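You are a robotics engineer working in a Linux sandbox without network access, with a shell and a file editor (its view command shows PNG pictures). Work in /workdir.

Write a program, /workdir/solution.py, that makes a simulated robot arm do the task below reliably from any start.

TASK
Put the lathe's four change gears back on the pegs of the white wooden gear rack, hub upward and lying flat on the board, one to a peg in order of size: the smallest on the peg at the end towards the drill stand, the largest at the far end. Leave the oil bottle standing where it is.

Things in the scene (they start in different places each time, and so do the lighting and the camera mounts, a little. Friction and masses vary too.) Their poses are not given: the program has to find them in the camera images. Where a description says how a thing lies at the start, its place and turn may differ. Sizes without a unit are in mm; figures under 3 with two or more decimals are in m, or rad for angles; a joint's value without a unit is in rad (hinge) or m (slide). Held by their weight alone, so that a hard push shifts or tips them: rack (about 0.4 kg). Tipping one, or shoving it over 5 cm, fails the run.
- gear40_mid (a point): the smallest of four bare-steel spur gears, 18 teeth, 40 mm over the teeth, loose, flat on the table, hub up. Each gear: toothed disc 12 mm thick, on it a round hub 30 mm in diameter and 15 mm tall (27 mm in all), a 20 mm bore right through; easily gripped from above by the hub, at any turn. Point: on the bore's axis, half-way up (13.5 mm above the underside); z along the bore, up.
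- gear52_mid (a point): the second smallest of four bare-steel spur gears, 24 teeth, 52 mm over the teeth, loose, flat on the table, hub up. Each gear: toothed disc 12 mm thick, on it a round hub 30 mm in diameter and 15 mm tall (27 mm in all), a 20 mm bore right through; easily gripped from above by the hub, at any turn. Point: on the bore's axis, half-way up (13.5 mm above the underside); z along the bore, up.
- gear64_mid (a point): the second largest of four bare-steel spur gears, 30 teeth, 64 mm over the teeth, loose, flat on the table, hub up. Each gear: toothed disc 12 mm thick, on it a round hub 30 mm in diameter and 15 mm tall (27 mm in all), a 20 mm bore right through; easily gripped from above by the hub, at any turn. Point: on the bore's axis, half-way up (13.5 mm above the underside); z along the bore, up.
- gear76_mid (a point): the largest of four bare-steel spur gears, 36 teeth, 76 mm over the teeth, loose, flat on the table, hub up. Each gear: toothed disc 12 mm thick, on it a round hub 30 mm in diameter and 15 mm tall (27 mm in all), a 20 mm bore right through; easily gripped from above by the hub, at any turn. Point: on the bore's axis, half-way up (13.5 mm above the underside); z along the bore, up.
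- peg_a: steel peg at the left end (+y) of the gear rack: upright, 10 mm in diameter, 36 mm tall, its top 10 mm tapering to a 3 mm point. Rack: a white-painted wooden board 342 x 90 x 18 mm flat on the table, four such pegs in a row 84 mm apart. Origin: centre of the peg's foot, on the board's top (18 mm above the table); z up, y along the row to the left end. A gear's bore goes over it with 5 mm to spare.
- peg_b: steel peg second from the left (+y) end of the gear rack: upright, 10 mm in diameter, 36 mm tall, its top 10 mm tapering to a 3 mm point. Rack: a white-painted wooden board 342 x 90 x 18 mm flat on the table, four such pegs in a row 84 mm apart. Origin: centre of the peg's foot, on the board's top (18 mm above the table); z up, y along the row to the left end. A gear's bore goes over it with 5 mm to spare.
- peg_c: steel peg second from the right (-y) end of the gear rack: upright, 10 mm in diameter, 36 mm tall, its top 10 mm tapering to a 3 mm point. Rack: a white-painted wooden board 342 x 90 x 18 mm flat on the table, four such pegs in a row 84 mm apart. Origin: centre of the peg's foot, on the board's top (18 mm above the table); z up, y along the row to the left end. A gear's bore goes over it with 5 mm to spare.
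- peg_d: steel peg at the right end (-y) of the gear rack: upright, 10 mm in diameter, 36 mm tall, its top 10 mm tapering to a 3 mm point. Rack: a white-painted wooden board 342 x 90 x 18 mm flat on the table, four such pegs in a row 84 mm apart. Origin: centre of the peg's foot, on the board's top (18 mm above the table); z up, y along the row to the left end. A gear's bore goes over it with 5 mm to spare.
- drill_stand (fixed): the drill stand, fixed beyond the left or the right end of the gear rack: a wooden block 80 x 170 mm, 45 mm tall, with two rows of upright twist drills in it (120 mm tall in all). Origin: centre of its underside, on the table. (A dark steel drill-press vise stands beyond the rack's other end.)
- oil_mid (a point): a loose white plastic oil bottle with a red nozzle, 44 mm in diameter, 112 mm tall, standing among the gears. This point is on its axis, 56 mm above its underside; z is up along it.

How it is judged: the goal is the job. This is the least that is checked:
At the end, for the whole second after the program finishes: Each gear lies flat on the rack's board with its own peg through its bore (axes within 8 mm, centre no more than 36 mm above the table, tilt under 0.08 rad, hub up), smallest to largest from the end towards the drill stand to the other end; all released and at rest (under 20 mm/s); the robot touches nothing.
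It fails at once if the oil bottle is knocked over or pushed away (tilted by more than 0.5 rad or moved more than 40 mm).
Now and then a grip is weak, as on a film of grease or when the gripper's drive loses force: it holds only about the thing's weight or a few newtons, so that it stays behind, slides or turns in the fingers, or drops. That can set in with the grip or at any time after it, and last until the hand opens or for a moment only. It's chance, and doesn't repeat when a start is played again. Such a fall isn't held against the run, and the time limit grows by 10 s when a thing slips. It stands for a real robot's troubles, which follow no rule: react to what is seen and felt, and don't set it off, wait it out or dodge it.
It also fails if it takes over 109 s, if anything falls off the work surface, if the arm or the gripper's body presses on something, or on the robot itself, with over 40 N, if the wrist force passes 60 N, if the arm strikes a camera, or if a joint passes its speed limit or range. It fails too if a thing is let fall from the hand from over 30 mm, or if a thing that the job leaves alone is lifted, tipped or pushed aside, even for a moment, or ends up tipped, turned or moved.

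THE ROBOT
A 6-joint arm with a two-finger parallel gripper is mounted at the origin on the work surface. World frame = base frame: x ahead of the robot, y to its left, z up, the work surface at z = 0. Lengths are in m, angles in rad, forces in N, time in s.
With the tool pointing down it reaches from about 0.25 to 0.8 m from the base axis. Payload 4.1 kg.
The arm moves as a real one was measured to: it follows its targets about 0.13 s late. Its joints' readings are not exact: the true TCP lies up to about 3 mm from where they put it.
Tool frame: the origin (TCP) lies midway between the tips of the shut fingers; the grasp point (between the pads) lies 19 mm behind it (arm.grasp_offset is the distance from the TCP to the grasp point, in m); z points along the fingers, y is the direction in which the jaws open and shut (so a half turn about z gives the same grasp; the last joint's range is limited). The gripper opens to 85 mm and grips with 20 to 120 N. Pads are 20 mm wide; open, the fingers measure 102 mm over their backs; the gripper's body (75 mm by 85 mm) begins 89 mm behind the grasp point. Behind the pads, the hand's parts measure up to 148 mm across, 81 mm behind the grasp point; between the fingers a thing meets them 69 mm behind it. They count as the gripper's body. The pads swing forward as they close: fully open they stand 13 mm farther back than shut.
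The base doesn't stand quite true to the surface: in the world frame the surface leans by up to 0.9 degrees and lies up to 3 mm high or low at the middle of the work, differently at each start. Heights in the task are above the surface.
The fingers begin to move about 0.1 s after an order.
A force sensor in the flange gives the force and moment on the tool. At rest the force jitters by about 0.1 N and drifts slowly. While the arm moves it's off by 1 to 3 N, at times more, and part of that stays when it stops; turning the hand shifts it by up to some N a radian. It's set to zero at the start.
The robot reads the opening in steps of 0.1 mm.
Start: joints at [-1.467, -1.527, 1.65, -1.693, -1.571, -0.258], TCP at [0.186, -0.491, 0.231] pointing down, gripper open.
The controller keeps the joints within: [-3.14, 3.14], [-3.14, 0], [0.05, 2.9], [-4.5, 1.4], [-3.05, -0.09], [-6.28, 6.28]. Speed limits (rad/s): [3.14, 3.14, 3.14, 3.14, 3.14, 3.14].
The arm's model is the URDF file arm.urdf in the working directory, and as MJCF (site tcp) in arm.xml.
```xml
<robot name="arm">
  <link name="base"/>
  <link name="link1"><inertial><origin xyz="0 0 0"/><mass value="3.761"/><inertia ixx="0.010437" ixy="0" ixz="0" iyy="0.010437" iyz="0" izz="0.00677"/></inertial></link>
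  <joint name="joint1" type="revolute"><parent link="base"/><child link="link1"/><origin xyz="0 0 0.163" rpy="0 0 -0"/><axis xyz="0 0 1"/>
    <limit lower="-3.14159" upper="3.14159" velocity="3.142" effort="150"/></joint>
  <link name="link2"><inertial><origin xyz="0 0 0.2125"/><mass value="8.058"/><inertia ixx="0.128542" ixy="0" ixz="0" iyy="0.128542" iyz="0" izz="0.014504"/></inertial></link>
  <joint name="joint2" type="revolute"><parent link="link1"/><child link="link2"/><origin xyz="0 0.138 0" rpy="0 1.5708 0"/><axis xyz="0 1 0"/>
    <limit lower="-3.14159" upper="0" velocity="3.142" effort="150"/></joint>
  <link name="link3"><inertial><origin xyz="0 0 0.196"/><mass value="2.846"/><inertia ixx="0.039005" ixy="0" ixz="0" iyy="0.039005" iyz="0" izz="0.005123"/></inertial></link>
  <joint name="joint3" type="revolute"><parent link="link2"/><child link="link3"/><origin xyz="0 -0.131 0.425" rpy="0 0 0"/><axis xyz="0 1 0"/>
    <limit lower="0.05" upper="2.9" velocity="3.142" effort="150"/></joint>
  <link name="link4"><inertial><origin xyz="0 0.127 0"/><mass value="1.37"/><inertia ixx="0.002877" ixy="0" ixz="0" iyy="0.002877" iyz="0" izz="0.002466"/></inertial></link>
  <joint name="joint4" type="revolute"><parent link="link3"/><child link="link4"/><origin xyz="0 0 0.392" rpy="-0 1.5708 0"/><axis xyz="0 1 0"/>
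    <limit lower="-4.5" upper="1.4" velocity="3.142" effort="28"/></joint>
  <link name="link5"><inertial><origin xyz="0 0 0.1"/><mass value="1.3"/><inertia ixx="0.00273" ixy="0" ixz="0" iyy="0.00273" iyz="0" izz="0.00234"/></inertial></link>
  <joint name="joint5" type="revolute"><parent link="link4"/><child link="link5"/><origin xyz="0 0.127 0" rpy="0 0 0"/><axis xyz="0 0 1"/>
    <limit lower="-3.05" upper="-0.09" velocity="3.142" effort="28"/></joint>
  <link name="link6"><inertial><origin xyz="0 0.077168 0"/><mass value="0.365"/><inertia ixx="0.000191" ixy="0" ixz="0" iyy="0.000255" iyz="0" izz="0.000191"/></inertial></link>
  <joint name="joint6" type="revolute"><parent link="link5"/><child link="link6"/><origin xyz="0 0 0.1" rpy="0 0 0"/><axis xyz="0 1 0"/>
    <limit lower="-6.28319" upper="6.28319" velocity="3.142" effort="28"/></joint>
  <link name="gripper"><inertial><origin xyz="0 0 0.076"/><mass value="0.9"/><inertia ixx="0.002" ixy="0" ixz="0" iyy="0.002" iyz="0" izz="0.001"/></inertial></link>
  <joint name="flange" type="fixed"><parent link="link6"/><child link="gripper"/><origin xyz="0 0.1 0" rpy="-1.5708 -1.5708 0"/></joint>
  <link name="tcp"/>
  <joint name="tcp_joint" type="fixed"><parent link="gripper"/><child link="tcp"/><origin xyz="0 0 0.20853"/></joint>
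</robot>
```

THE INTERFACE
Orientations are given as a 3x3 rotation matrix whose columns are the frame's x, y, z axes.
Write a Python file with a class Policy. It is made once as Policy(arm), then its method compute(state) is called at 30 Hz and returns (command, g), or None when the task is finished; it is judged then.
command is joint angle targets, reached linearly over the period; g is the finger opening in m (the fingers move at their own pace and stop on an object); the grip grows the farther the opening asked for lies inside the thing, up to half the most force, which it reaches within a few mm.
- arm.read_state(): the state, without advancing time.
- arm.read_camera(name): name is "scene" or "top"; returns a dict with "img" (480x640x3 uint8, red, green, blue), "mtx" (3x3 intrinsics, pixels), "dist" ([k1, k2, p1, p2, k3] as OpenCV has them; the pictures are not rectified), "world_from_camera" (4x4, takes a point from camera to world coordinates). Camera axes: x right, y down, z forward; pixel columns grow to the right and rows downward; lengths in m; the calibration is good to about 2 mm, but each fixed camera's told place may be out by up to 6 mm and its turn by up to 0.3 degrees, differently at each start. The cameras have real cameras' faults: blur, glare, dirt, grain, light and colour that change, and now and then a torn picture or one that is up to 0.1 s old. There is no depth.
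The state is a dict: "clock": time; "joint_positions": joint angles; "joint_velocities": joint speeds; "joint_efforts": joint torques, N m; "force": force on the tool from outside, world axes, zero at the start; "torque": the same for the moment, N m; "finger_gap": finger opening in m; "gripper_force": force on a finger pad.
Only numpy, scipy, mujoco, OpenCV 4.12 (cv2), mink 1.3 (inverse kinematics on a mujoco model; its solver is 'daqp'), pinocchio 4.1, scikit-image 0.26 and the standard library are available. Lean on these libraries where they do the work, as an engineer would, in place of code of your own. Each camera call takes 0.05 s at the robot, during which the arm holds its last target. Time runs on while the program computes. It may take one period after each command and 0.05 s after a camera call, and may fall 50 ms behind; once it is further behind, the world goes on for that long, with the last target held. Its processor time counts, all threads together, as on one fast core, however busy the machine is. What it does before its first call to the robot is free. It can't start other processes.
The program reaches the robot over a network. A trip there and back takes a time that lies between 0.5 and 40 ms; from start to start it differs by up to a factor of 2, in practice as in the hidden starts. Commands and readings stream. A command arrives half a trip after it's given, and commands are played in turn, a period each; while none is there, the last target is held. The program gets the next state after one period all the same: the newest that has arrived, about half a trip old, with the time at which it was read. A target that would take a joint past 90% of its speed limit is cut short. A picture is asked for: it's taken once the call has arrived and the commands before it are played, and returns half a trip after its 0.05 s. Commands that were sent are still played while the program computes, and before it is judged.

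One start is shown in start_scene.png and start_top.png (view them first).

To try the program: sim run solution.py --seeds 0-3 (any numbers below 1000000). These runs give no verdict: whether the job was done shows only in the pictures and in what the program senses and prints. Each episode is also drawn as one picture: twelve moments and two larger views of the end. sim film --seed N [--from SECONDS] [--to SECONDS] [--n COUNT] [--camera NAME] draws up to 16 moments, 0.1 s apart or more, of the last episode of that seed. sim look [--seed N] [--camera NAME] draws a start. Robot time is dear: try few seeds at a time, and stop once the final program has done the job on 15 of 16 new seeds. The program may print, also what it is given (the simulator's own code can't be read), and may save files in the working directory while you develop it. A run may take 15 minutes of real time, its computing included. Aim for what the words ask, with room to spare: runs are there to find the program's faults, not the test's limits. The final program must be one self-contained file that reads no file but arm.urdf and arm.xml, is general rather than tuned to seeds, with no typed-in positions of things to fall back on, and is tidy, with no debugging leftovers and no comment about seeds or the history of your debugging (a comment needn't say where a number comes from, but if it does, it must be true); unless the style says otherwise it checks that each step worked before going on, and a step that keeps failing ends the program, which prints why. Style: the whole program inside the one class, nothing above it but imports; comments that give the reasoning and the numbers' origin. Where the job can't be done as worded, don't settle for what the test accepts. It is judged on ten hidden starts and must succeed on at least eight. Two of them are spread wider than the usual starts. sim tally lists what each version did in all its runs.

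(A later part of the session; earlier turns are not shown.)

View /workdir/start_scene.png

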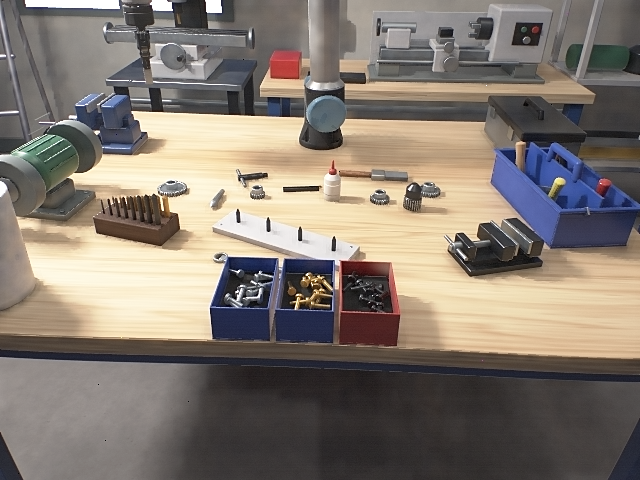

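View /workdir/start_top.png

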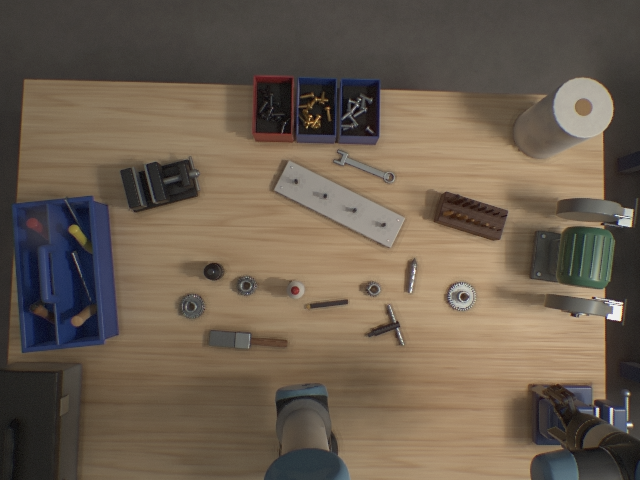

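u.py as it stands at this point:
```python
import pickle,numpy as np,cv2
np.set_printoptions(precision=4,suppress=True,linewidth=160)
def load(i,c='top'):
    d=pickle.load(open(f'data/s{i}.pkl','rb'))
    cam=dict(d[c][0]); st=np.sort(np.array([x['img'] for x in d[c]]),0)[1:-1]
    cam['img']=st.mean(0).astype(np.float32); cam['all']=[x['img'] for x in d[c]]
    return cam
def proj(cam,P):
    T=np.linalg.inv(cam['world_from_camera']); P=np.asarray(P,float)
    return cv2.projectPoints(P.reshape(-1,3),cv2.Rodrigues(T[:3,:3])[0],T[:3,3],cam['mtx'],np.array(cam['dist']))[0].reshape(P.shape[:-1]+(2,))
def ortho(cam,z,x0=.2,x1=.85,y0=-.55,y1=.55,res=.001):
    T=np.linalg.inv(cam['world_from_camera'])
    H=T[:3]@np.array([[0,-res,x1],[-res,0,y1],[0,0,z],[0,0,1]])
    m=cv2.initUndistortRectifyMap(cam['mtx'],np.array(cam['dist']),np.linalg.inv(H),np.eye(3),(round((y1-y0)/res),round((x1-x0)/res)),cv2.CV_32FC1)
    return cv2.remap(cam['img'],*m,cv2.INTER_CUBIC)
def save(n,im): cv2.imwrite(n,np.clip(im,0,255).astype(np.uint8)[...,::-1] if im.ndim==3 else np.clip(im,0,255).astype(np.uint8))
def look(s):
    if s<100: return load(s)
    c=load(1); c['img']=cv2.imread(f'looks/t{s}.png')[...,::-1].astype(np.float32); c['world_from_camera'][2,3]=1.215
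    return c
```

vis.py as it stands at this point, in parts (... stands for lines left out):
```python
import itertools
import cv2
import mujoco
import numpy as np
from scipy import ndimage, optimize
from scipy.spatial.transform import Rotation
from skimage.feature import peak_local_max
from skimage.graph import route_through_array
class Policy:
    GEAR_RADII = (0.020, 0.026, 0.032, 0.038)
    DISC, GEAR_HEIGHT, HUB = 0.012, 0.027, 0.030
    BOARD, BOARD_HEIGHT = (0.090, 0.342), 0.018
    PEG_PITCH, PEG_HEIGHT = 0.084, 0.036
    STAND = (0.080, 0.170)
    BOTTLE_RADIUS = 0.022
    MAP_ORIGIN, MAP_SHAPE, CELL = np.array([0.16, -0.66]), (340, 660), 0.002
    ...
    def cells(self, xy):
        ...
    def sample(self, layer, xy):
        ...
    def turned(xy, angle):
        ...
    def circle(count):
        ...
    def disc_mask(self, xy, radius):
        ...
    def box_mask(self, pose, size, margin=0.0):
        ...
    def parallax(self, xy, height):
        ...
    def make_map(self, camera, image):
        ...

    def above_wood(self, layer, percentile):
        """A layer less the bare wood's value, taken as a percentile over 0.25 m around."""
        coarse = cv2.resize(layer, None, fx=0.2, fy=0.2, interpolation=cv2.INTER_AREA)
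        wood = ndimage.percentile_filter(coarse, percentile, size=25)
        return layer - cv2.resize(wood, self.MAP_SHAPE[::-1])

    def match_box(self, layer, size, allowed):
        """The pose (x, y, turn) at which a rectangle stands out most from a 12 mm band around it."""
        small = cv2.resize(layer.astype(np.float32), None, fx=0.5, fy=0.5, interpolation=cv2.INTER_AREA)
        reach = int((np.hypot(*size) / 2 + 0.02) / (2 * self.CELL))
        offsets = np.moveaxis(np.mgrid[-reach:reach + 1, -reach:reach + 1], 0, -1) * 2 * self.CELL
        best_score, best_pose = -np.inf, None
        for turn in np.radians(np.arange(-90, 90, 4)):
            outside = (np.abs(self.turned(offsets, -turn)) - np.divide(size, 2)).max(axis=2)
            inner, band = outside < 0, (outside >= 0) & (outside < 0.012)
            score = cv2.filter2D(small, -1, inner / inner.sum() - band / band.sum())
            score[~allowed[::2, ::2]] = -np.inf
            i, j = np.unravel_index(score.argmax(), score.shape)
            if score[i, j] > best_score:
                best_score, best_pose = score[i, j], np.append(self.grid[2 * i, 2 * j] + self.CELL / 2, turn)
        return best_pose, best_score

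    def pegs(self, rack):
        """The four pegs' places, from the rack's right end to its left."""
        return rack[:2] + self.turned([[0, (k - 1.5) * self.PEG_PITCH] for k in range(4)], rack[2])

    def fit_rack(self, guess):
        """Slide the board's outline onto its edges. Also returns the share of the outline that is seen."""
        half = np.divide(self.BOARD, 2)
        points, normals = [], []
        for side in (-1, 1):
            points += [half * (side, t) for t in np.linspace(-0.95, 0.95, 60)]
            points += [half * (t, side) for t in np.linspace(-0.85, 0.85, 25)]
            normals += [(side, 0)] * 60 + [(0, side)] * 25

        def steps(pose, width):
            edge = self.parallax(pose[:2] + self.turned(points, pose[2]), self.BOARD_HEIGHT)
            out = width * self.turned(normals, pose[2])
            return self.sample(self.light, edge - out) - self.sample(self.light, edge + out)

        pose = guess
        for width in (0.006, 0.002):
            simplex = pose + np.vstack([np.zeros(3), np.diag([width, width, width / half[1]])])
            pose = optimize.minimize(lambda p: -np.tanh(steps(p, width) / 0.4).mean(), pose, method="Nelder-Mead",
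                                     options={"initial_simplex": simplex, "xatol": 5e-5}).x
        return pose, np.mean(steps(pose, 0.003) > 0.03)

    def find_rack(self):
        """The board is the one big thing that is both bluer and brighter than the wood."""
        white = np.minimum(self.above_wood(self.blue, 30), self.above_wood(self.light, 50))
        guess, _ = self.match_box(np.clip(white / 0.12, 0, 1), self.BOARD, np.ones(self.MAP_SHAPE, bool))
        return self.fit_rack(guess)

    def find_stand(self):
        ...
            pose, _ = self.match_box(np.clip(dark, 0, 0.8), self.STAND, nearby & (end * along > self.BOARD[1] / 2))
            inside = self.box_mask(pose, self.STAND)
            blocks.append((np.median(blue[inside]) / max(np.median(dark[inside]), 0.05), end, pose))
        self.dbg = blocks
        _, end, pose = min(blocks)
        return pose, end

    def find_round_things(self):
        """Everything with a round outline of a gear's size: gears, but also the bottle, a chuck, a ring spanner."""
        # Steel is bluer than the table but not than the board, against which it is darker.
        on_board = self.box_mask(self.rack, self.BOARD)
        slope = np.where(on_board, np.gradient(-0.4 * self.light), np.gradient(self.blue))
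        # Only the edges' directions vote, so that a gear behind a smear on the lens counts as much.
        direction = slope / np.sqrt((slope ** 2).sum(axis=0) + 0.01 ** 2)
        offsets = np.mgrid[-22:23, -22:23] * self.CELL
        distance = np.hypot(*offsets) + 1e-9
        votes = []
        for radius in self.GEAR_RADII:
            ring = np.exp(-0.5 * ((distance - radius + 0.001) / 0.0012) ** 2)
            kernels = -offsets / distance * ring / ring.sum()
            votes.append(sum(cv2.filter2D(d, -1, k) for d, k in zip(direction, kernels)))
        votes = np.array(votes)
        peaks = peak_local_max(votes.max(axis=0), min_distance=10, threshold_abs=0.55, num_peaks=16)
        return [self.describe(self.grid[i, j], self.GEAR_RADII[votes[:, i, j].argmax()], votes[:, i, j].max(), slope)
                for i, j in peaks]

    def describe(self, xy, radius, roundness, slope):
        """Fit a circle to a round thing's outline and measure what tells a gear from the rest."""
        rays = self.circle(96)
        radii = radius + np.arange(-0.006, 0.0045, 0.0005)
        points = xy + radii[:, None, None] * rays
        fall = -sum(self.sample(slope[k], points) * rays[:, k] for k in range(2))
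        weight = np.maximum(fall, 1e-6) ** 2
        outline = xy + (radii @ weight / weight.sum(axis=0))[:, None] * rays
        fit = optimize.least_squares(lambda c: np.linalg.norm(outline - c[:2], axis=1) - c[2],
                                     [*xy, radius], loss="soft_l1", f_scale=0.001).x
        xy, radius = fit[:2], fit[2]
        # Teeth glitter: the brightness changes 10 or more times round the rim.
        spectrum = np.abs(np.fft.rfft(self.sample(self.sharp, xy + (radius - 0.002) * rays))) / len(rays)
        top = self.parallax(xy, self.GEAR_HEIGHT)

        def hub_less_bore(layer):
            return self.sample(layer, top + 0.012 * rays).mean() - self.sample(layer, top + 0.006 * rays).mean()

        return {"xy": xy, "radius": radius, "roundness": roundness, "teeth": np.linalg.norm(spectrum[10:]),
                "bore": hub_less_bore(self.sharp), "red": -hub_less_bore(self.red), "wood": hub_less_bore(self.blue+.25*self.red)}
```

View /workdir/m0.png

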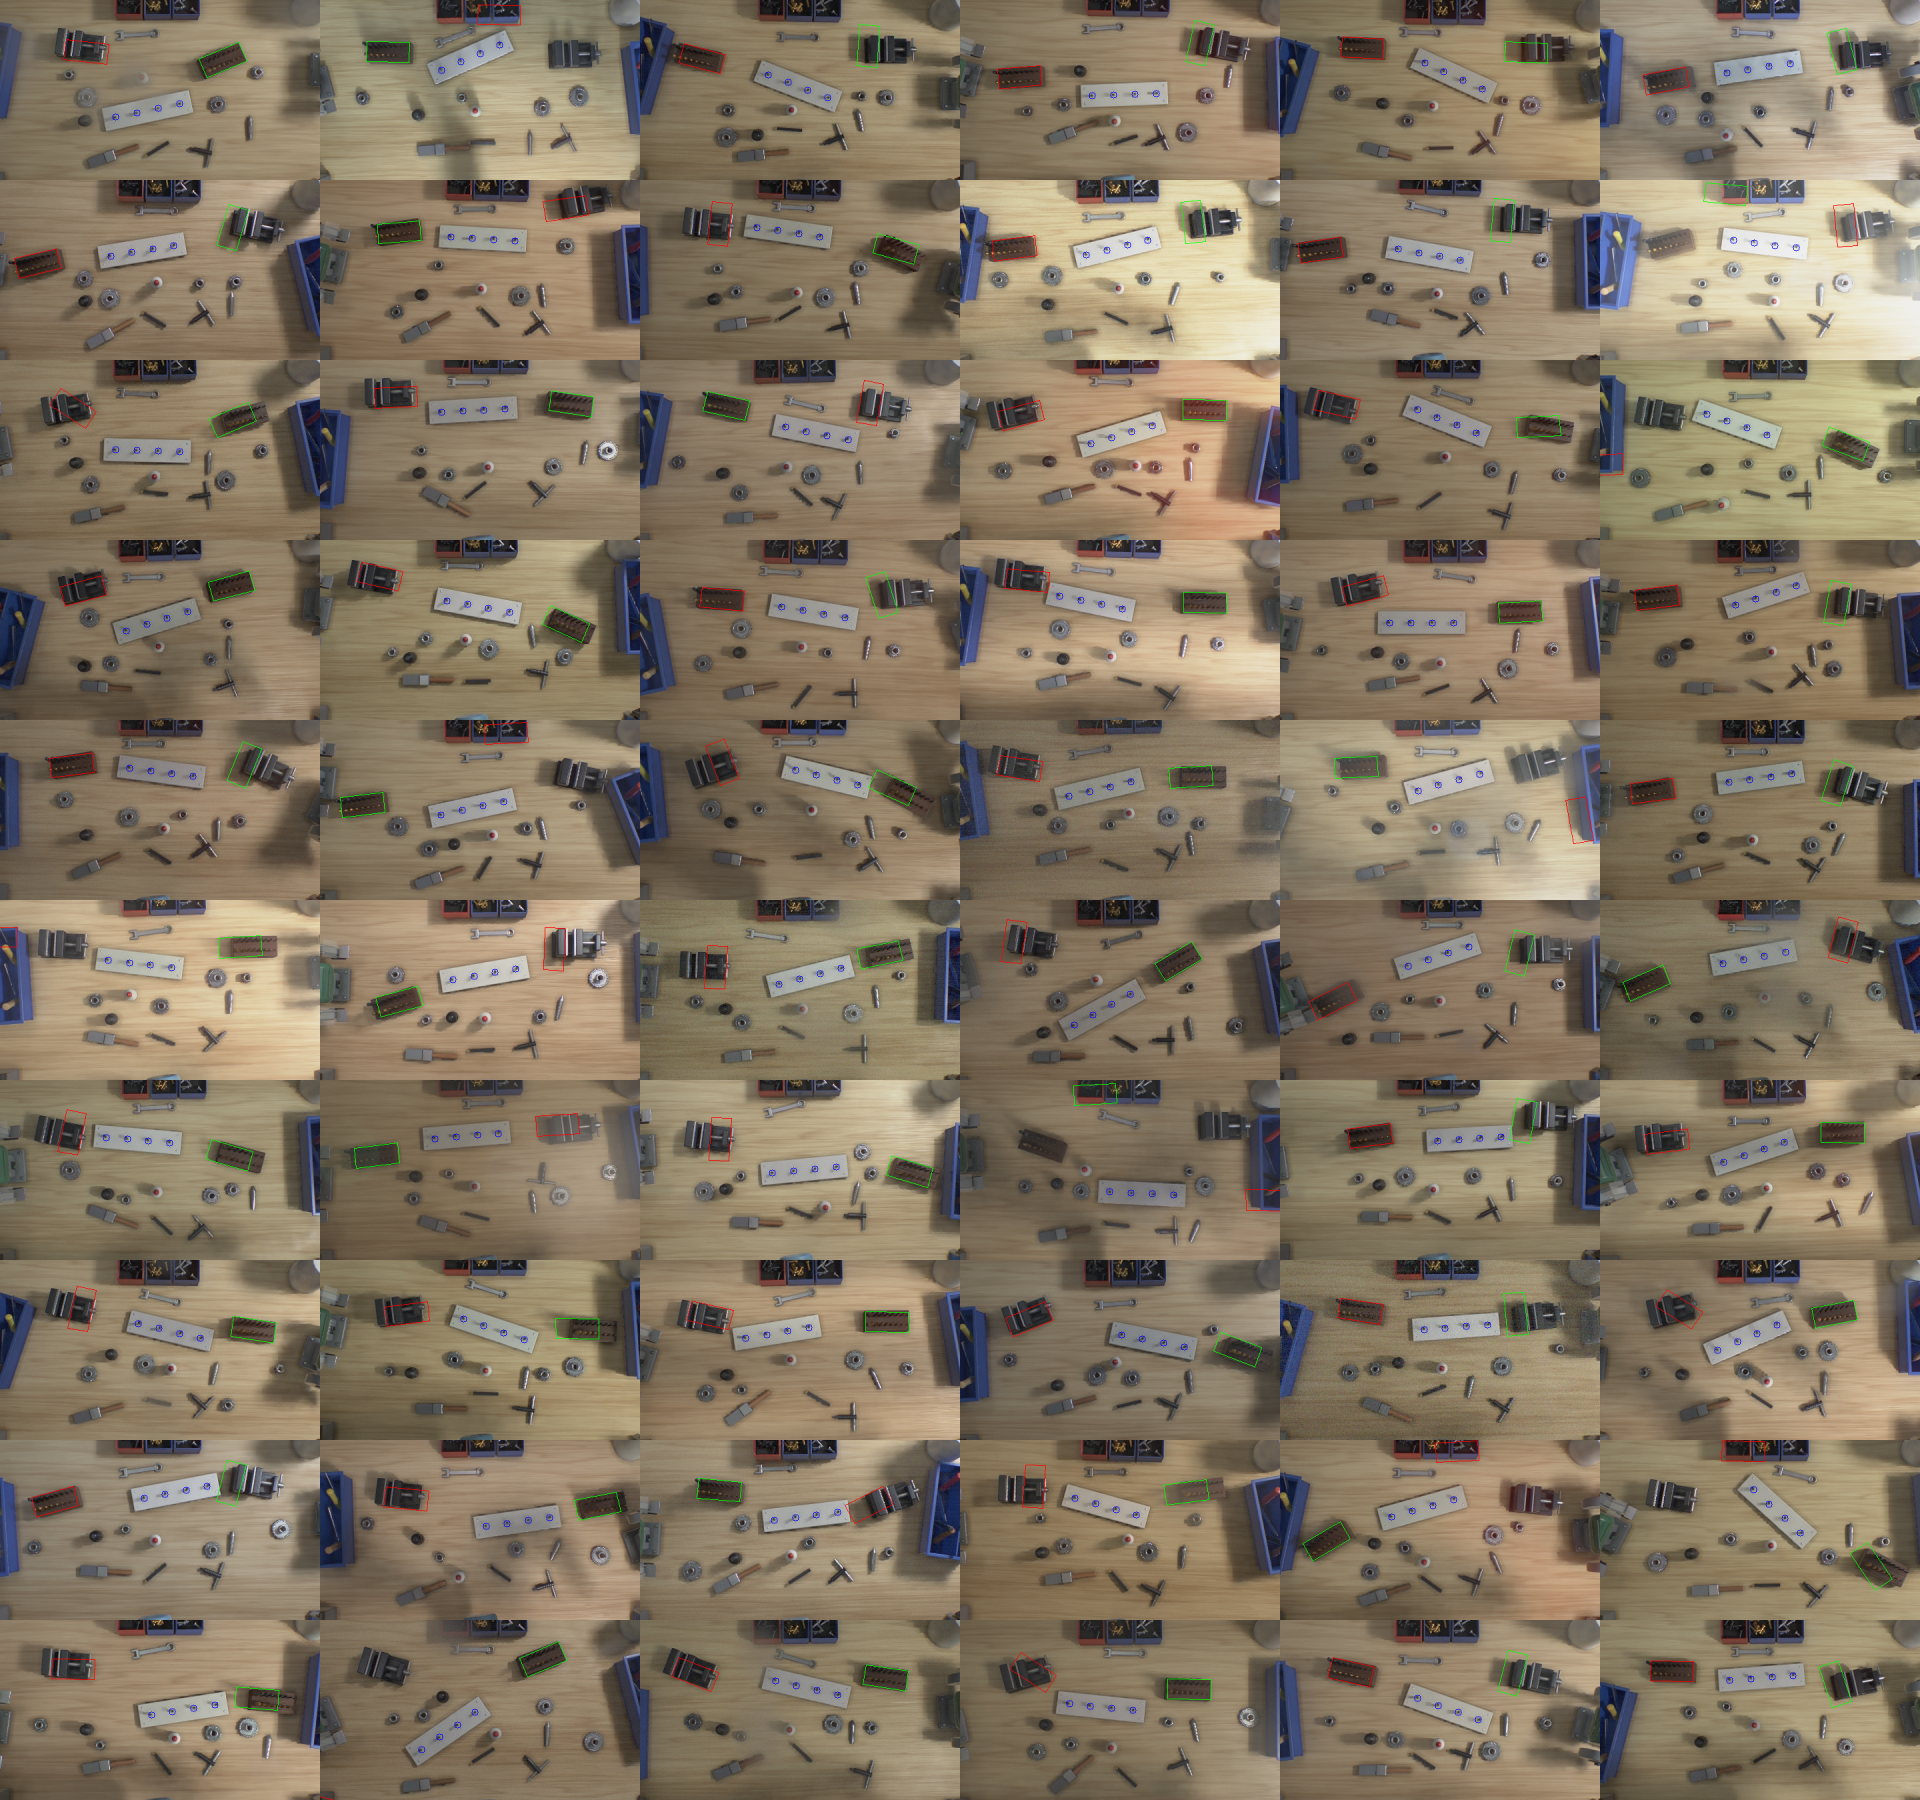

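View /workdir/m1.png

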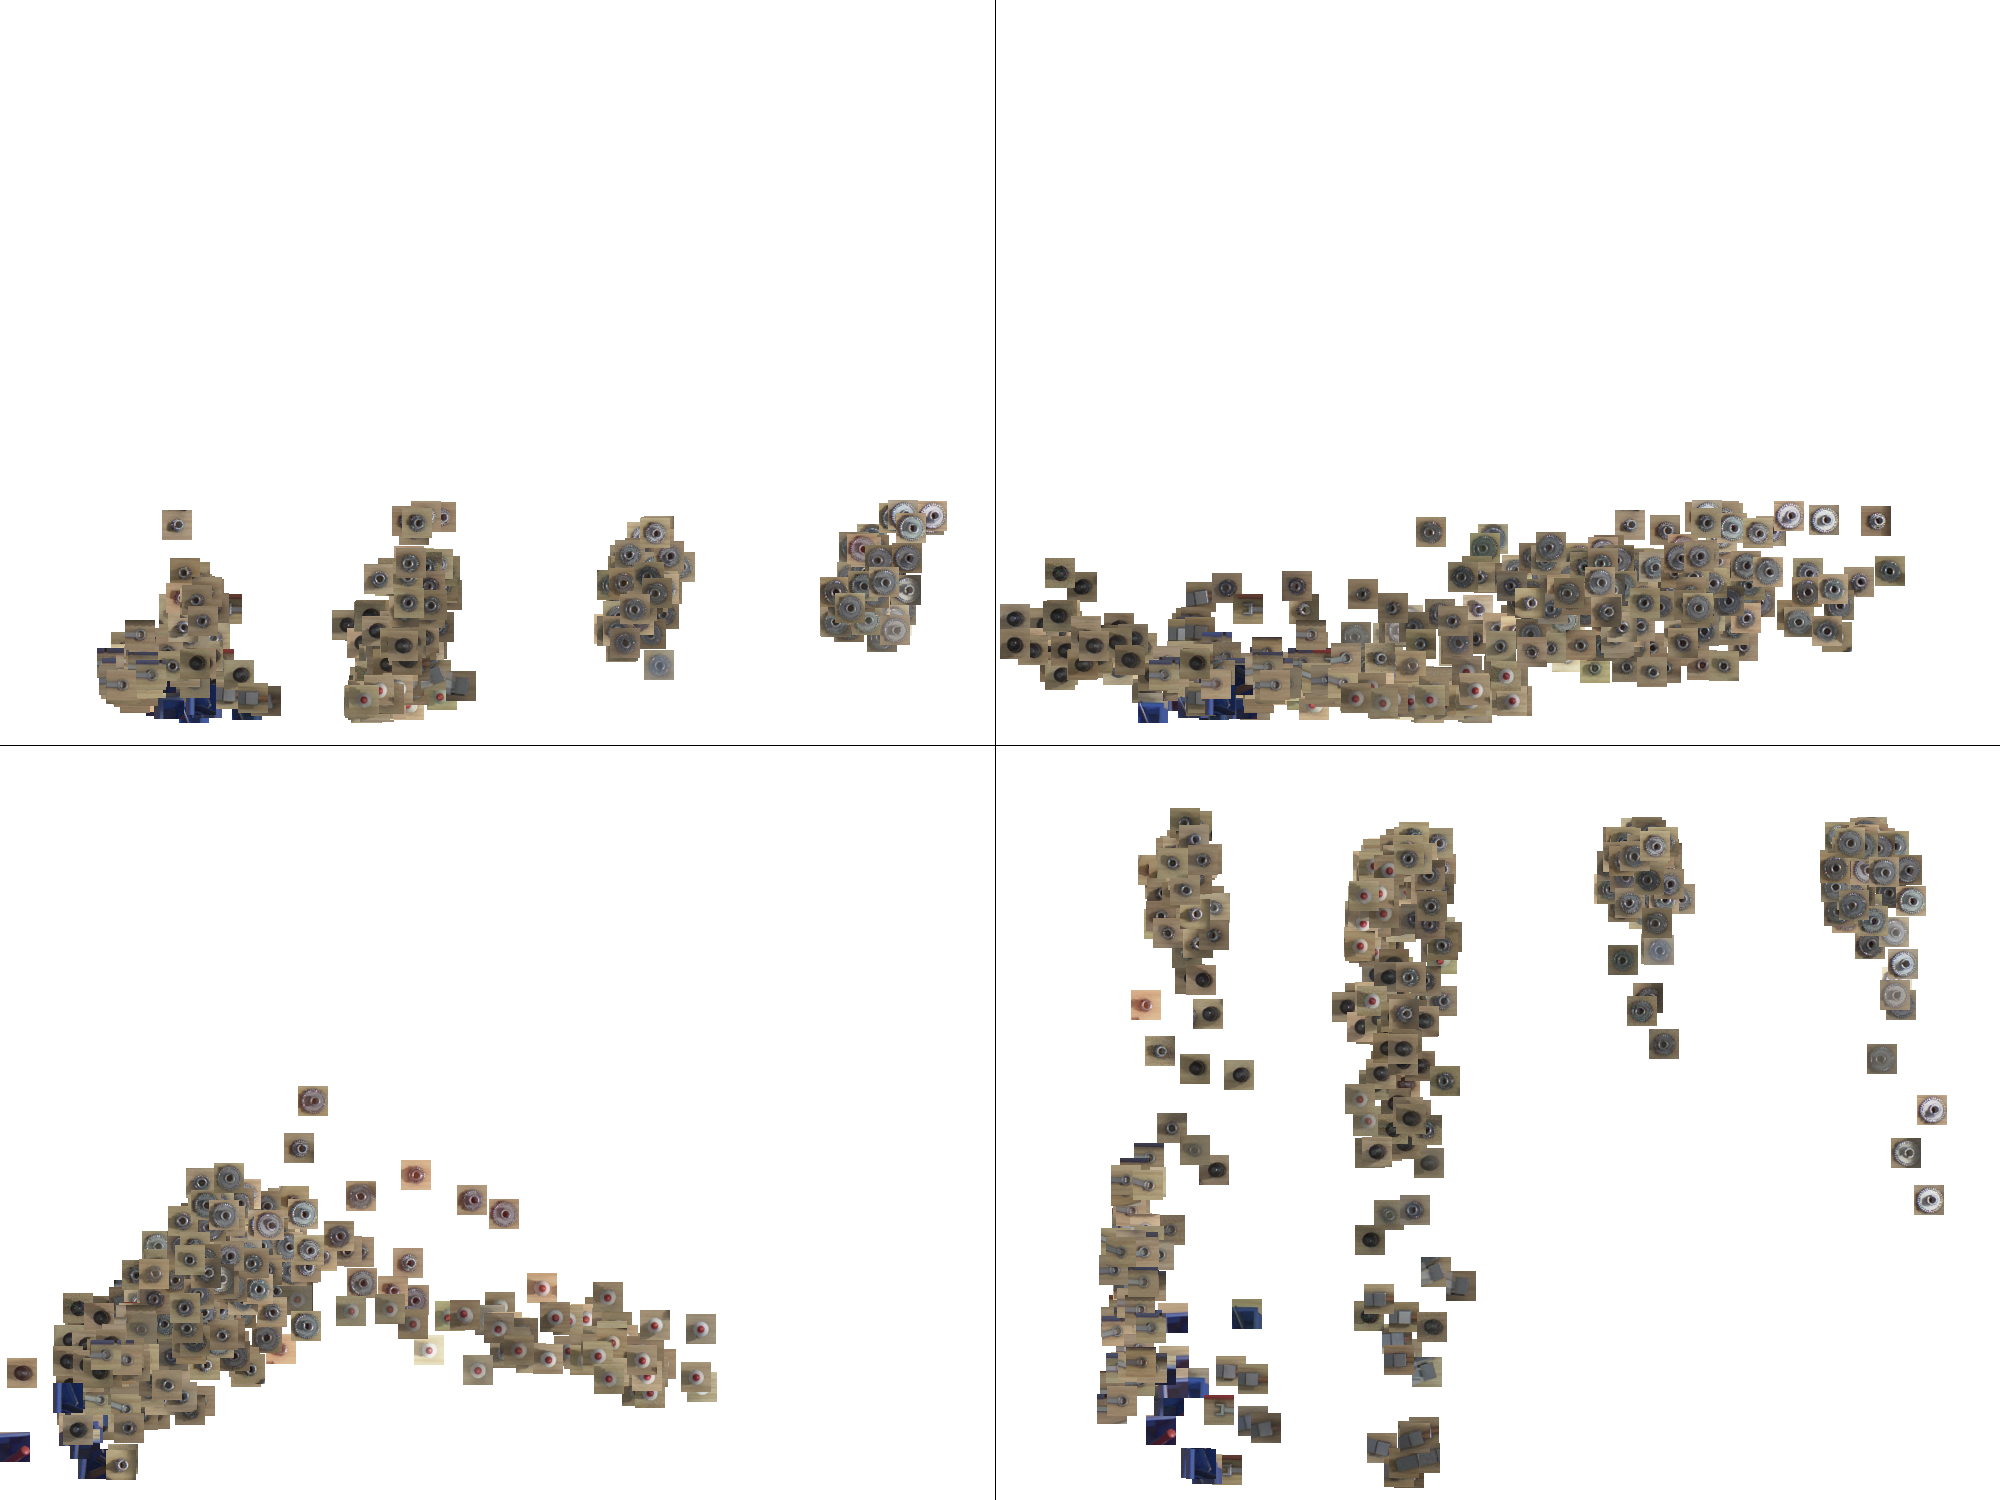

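```bash
cd /workdir; python - <<'E'
s=open('vision.txt').read()
a=s.index('    def find_rack'); b=s.index('    def find_round_things')
s=s[:a]+'''    def find_outline(self):
        """The board is the one big thing that is both bluer and brighter than the wood."""
        white = np.minimum(self.above_wood(self.blue, 30), self.above_wood(self.light, 50))
        return self.fit_outline(self.match_box(np.clip(white / 0.12, 0, 1), self.BOARD)[0])

    def fit_pegs(self, outline):
        """The rack's pose from its bare pegs. A lit side of the board can shift the outline by 2 mm."""
        window = np.moveaxis(np.mgrid[-22:23, -22:23], 0, -1).reshape(-1, 2) * 0.0005
        shifts = []
        for peg in self.parallax(self.pegs(outline), self.BOARD_HEIGHT + 0.4 * self.PEG_HEIGHT):
            grey = np.exp(self.sample(self.sharp, peg + window))
            # Only the darkest third of the dot counts, which leaves out the peg's shadow.
            weight = np.maximum((2 * grey.min() + np.percentile(grey, 70)) / 3 - grey, 1e-9)
            shifts.append(weight @ window / weight.sum())
        return outline + np.append(np.median(shifts, axis=0), 0)

    def find_stand(self):
        """The drill stand's pose and its score.

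        Its block is darker than the table and a little redder and bluer. A shadow keeps the table's
        hue and the vise is far bluer. Glare washes out hue and darkness alike, so their ratios are
        used; the values are read from pictures of the bench.
        """
        dark = np.maximum(-self.above_wood(cv2.GaussianBlur(self.sharp, (0, 0), 1.5), 60), 0.01)
        red, blue = (self.above_wood(cv2.GaussianBlur(layer, (0, 0), 1.5), percentile) / dark
                     for layer, percentile in ((self.red, 50), (self.blue, 30)))
        brown = np.exp(-((red - 0.18) / 0.14) ** 4 - ((blue - 0.1) / 0.13) ** 4) * np.clip(dark / 0.2 - 1, 0, 1)
        self.dbg = brown, red, blue
        return self.match_box(brown, self.STAND)

'''+s[b:]
s=s.replace('def fit_rack','def fit_outline').replace('size, allowed):','size):').replace("            score[~allowed[::2, ::2]] = -np.inf\n","")
s=s.replace("score = cv2.filter2D(small, -1, inner / inner.sum() - band / band.sum())","score = cv2.filter2D(small, -1, inner / inner.sum() - band / band.sum(), borderType=cv2.BORDER_CONSTANT)")
s=s.replace("self.turned(points, pose[2]), self.BOARD","pose[3] * self.turned(points, pose[2]), self.BOARD")
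s=s.replace("        pose = guess\n","        # The scale is free too, since the camera's height over the table is only known to 1 %.\n        pose = np.append(guess, 1.0)\n")
s=s.replace("np.zeros(3), np.diag([width, width, width / half[1]])","np.zeros(4), width * np.diag([1, 1, 1 / half[1], 1 / half[1]])").replace("return pose, np.mean(steps","return pose[:3], np.mean(steps")
a=s.index("        top = self.parallax(xy, self.GEAR")
s=s[:a]+'''        teeth = np.linalg.norm(spectrum[10:])

        def ring_less_middle(layer, height, ring):
            top = self.parallax(xy, height)
            return self.sample(layer, top + ring * rays).mean() - self.sample(layer, top + 0.006 * rays).mean()

        # A gear has a dark bore in a bright hub; the bottle has a red cap and a smooth rim. The cap
        # is about 40 mm above the middle of the body, whose outline was fitted.
        bore = ring_less_middle(self.sharp, self.GEAR_HEIGHT, 0.012)
        cap = -ring_less_middle(self.red, 0.045, 0.016)
        return {"xy": xy, "radius": radius, "roundness": roundness, "bottle": cap / (teeth + 0.002),
                "gear": roundness + np.clip(bore, -0.2, 0.15) + 5 * min(teeth, 0.02)}

    def name_gears(self, things, sizes):
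        """For each of the sizes, the most gear-like of the round things, if there is one."""
        found = {}
        for size in sizes:
            # The outline runs about 1 mm inside the tips of the teeth; the sizes are 6 mm apart.
            misfits = [abs(t["radius"] + 0.001 - self.GEAR_RADII[size]) for t in things]
            scores = [t["gear"] - 100 * max(misfit - 0.001, 0) for t, misfit in zip(things, misfits)]
            self.dbg2[size] = np.sort(scores)[::-1][:2]
            if things and max(scores) > 0.85:
                found[size] = things[int(np.argmax(scores))]["xy"]
        return found
'''
open('vision.txt','w').write(s)
E
cat head.txt const0.txt vision.txt > vis.py
cat > p2.py <<'E'
from u import *
from vis import Policy
import time
P=Policy(); P.grid=P.MAP_ORIGIN+np.moveaxis(np.indices(P.MAP_SHAPE),0,-1)*P.CELL
ims=[];P.dbg2={}
np.set_printoptions(precision=2)
for s in list(range(12))+list(range(100,148)):
    c=look(s); P.make_map(c,c['img'])
    o,q=P.find_outline(); P.rack=P.fit_pegs(o); st,sc=P.find_stand(); R=P.find_round_things()
    m=P.box_mask(st,P.STAND); br=P.dbg[0].copy(); br[P.box_mask(st,P.STAND,.05)]=0
    R.sort(key=lambda t:-t['bottle']*(t['roundness']>.7)); G=P.name_gears(R[1:],range(4))
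    print(s,'q%.2f'%q,(P.rack-o)[:2]*1e3,'stand',np.array([sc,P.match_box(br,P.STAND)[1],np.median(P.dbg[1][m]),np.median(P.dbg[2][m])]),'bot %.0f %.0f r%.2f'%(R[0]['bottle'],R[1]['bottle'],R[0]['roundness']),*P.dbg2.values())
    im=c['img'].astype(np.uint8).copy()
    px=lambda xy:tuple(int(v) for v in proj(c,[*xy,.006]).round())
    cs=st[:2]+P.turned(np.array([[1,1],[1,-1],[-1,-1],[-1,1]])*P.STAND/2,st[2])
    cv2.polylines(im,[np.array([px(x) for x in cs])],True,(0,255,0),2)
    for p in P.pegs(P.rack): cv2.circle(im,px(p),5,(0,0,255))
    cv2.circle(im,px(R[0]['xy']),14,(255,0,0),2)
    for k,p in G.items(): cv2.putText(im,str(k),px(p+[0,-.035]),0,.7,(0,0,255),2)
    ims.append(cv2.resize(im[110:380,80:560],None,fx=2/3,fy=2/3,interpolation=cv2.INTER_AREA))
save('m0.png',np.vstack([np.hstack(ims[r*6:r*6+6]) for r in range(10)]))
E
python p2.py
```

View /workdir/m0.png

```text
0 q1.00 [-0.58  1.21] stand [0.61 0.07 0.12 0.11] bot 12 3 r0.79 [1.21 1.02] [1.21 0.83] [1.22 0.82] [1.15 0.72]
1 q1.00 [2.72 0.72] stand [0.43 0.16 0.08 0.17] bot 75 2 r0.95 [1.22 0.87] [1.19 0.89] [1.23 0.74] [1.23 0.71]
2 q1.00 [0.34 0.36] stand [0.55 0.09 0.1  0.12] bot 34 1 r0.95 [1.2  0.94] [1.21 0.83] [1.21 0.69] [1.21 0.72]
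3 q1.00 [-0.01  1.03] stand [0.63 0.32 0.13 0.11] bot 37 5 r0.96 [1.22 0.93] [1.21 0.82] [1.22 0.7 ] [1.22 0.75]
4 q1.00 [0.91 1.3 ] stand [0.66 0.26 0.14 0.13] bot 74 6 r0.96 [1.16 0.92] [1.22 0.85] [1.23 0.71] [1.23 0.78]
5 q1.00 [2.19 0.14] stand [0.26 0.13 0.03 0.16] bot 31 3 r0.96 [1.21 0.99] [1.19 0.83] [1.22 0.67] [1.21 0.77]
6 q1.00 [0.12 1.14] stand [0.42 0.09 0.08 0.08] bot 50 2 r0.95 [1.22 0.93] [1.21 0.79] [1.21 0.73] [1.22 0.74]
7 q1.00 [0.31 0.44] stand [0.49 0.11 0.1  0.06] bot 69 3 r0.96 [1.21 0.92] [1.16 0.79] [1.21 0.73] [1.21 0.75]
8 q1.00 [0.56 0.85] stand [0.52 0.06 0.16 0.06] bot 64 2 r0.94 [1.22 0.96] [1.22 0.86] [1.22 0.77] [1.22 0.78]
9 q1.00 [0.74 0.85] stand [0.58 0.19 0.16 0.09] bot 42 1 r0.96 [1.21 0.95] [1.22 0.79] [1.2  0.75] [1.21 0.7 ]
10 q1.00 [0.39 0.98] stand [0.56 0.09 0.11 0.09] bot 61 2 r0.97 [1.22 1.01] [1.21 0.85] [1.22 0.91] [1.23 0.77]
11 q1.00 [0.78 1.1 ] stand [0.41 0.15 0.1  0.16] bot 41 2 r0.94 [1.2  0.91] [1.2  0.93] [1.2  0.62] [1.17 0.7 ]
100 q1.00 [-0.57  0.9 ] stand [0.19 0.1  0.03 0.12] bot 36 2 r0.95 [1.21 0.94] [1.21 0.81] [1.2  0.72] [1.19 0.65]
101 q1.00 [0.1  1.83] stand [0.53 0.06 0.08 0.12] bot 51 1 r0.97 [1.21 1.05] [1.21 0.84] [1.2 0.8] [1.02 0.8 ]
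102 q1.00 [0.38 0.3 ] stand [0.27 0.07 0.04 0.11] bot 67 2 r0.95 [1.2 1. ] [1.07 0.87] [1.22 0.78] [1.21 0.8 ]
103 q1.00 [0.22 1.37] stand [0.37 0.25 0.12 0.06] bot 49 6 r0.95 [1.07 1.  ] [1.19 0.79] [1.19 0.77] [1.2  0.72]
104 q1.00 [-0.05  0.13] stand [0.43 0.05 0.1  0.12] bot 56 2 r0.96 [1.22 0.9 ] [1.22 0.84] [1.22 0.72] [1.22 0.75]
105 q1.00 [0.7  1.03] stand [0.3  0.07 0.06 0.1 ] bot 48 3 r0.93 [1.19 0.91] [1.17 0.83] [1.22 0.83] [1.21 0.74]
106 q1.00 [0.93 1.29] stand [0.57 0.08 0.12 0.08] bot 42 1 r0.94 [1.22 1.02] [1.21 0.83] [1.22 0.92] [1.21 0.67]
107 q1.00 [0.25 0.65] stand [0.64 0.08 0.13 0.12] bot 43 4 r0.97 [1.23 0.92] [1.22 0.87] [1.22 0.79] [1.22 0.74]
108 q1.00 [0.45 0.67] stand [0.43 0.12 0.07 0.13] bot 50 4 r0.96 [1.22 0.89] [1.21 0.82] [1.22 0.81] [1.21 0.78]
109 q1.00 [ 0.55 -0.25] stand [0.36 0.28 0.09 0.05] bot 60 3 r0.96 [1.22 0.86] [1.22 0.79] [1.22 0.77] [1.22 0.74]
110 q1.00 [0.03 1.47] stand [0.52 0.22 0.19 0.06] bot 55 3 r0.96 [1.2  0.97] [1.21 0.87] [1.21 0.85] [1.21 0.65]
111 q1.00 [0.88 0.15] stand [0.51 0.07 0.09 0.14] bot 49 4 r0.95 [1.21 0.98] [1.2  0.86] [1.22 0.77] [1.22 0.67]
112 q1.00 [0.26 1.43] stand [0.57 0.19 0.12 0.08] bot 46 7 r0.93 [1.2  0.92] [1.2  0.86] [1.2  0.74] [1.2  0.71]
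113 q1.00 [0.41 1.78] stand [0.59 0.05 0.14 0.1 ] bot 64 1 r0.95 [1.22 0.92] [1.22 0.76] [1.22 0.81] [1.22 0.68]
114 q1.00 [0.22 0.17] stand [0.4  0.03 0.17 0.1 ] bot 33 3 r0.96 [1.22 0.88] [1.19 0.87] [1.21 0.76] [1.2  0.78]
115 q1.00 [0.44 1.81] stand [0.3  0.08 0.04 0.16] bot 29 1 r0.95 [1.12 0.97] [1.17 0.85] [1.15 0.73] [1.16 0.71]
116 q1.00 [0.56 0.47] stand [0.22 0.04 0.06 0.22] bot 38 1 r0.92 [1.2  0.97] [1.2 0.9] [1.18 0.73] [1.19 0.73]
117 q1.00 [0.72 0.56] stand [0.55 0.06 0.11 0.12] bot 38 2 r0.96 [1.21 1.  ] [1.19 0.85] [1.22 0.79] [1.22 0.75]
118 q1.00 [-0.22  1.45] stand [0.65 0.14 0.15 0.11] bot 64 3 r0.96 [1.21 0.91] [1.21 0.84] [1.21 0.8 ] [1.22 0.62]
119 q1.00 [-0.07  1.64] stand [0.46 0.14 0.07 0.09] bot 71 1 r0.96 [1.21 1.03] [1.22 0.77] [1.22 0.8 ] [1.04 0.76]
120 q1.00 [ 0.21 -0.4 ] stand [0.3  0.08 0.08 0.18] bot 20 1 r0.87 [1.19 0.91] [1.14 0.87] [1.21 0.91] [1.2  0.62]
121 q1.00 [-0.09  1.46] stand [0.49 0.05 0.07 0.14] bot 38 1 r0.96 [1.2  0.93] [1.17 0.86] [1.17 0.71] [1.2  0.68]
122 q1.00 [0.51 0.93] stand [ 0.1   0.06 -0.03  0.21] bot 51 2 r0.94 [1.19 0.89] [1.21 0.84] [1.21 0.76] [1.2  0.69]
123 q1.00 [1.32 0.32] stand [0.51 0.1  0.12 0.09] bot 12 3 r0.86 [1.18 1.02] [1.09 0.81] [1.18 0.72] [1.2  0.63]
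124 q1.00 [0.41 1.66] stand [0.5  0.07 0.1  0.15] bot 63 1 r0.96 [1.21 0.94] [1.22 0.83] [1.22 0.82] [1.22 0.75]
125 q1.00 [0.54 0.99] stand [ 0.01  0.01  0.29 -0.03] bot 24 1 r0.95 [1.2  0.92] [1.21 0.93] [0.71 0.59] [1.17 0.11]
126 q1.00 [-0.33  0.4 ] stand [0.41 0.1  0.09 0.14] bot 52 1 r0.96 [1.21 0.97] [1.21 0.91] [1.22 0.74] [1.2  0.72]
127 q1.00 [ 0.26 -1.18] stand [0.12 0.09 0.02 0.22] bot 31 2 r0.97 [1.21 0.96] [1.21 0.92] [1.23 0.77] [1.22 0.75]
128 q1.00 [-0.61 -0.04] stand [0.59 0.08 0.1  0.11] bot 67 5 r0.95 [1.21 0.91] [1.15 0.86] [1.22 0.79] [1.21 0.65]
129 q1.00 [-0.25  1.79] stand [0.61 0.19 0.17 0.1 ] bot 65 4 r0.94 [1.21 0.97] [1.22 0.93] [1.21 0.84] [1.22 0.71]
130 q1.00 [0.61 0.93] stand [0.59 0.06 0.11 0.06] bot 56 4 r0.94 [1.19 0.9 ] [1.22 0.92] [1.22 0.78] [1.21 0.67]
131 q1.00 [0.47 1.72] stand [0.17 0.04 0.04 0.04] bot 49 1 r0.96 [1.23 0.94] [1.22 0.87] [1.22 0.71] [1.22 0.68]
132 q1.00 [0.84 0.89] stand [0.59 0.06 0.11 0.1 ] bot 59 2 r0.94 [1.22 0.95] [1.21 0.81] [1.21 0.77] [1.22 0.71]
133 q1.00 [0.38 1.62] stand [0.09 0.08 0.   0.12] bot 51 2 r0.96 [1.22 0.95] [1.2  0.91] [1.21 0.77] [1.21 0.63]
134 q1.00 [0.63 0.07] stand [0.35 0.08 0.09 0.16] bot 33 1 r0.92 [1.14 0.96] [1.12 0.78] [1.16 0.67] [1.19 0.66]
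135 q1.00 [1.58 0.79] stand [0.47 0.1  0.07 0.12] bot 55 6 r0.94 [1.19 0.93] [1.22 0.89] [1.22 0.72] [1.22 0.65]
136 q1.00 [-0.47  0.39] stand [0.53 0.07 0.14 0.06] bot 83 2 r0.95 [1.21 1.02] [1.09 0.81] [1.2  0.86] [1.17 0.74]
137 q1.00 [ 0.89 -0.78] stand [0.44 0.04 0.07 0.1 ] bot 25 2 r0.95 [1.19 1.  ] [1.18 0.76] [1.21 0.71] [1.21 0.78]
138 q1.00 [-0.28  0.95] stand [0.48 0.1  0.09 0.1 ] bot 75 1 r0.95 [1.21 0.9 ] [1.2  0.82] [1.2  0.73] [1.2  0.67]
139 q1.00 [-0.13  0.89] stand [0.07 0.06 0.05 0.24] bot 56 1 r0.94 [1.21 0.93] [1.16 0.81] [1.22 0.79] [1.21 0.67]
140 q1.00 [0.58 0.2 ] stand [0.58 0.33 0.13 0.08] bot 44 5 r0.96 [1.21 0.92] [1.22 0.8 ] [1.22 0.73] [1.22 0.72]
141 q1.00 [0.25 1.25] stand [0.28 0.05 0.07 0.17] bot 54 1 r0.96 [1.2  1.04] [1.22 0.86] [1.22 0.81] [1.22 0.78]
142 q1.00 [-0.46  1.22] stand [0.28 0.03 0.09 0.06] bot 37 2 r0.97 [1.22 1.03] [1.18 0.82] [1.2  0.79] [1.17 0.76]
143 q1.00 [-1.4  1.5] stand [0.33 0.11 0.06 0.11] bot 51 1 r0.96 [1.21 1.  ] [1.21 0.87] [1.21 0.74] [1.2  0.78]
144 q1.00 [0.76 0.27] stand [0.54 0.04 0.09 0.14] bot 34 2 r0.88 [1.06 0.88] [1.22 0.84] [1.21 0.72] [1.22 0.73]
145 q1.00 [1.01 1.84] stand [0.54 0.05 0.1  0.15] bot 46 1 r0.95 [1.2  0.96] [1.2  0.88] [1.19 0.73] [1.1  0.73]
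146 q1.00 [ 0.31 -0.11] stand [0.49 0.05 0.1  0.08] bot 44 2 r0.95 [1.22 0.93] [1.16 0.82] [1.22 0.66] [1.21 0.7 ]
147 q1.00 [1.35 0.64] stand [0.62 0.15 0.12 0.11] bot 56 2 r0.95 [1.22 0.97] [1.22 0.77] [1.22 0.88] [1.22 0.76]
```

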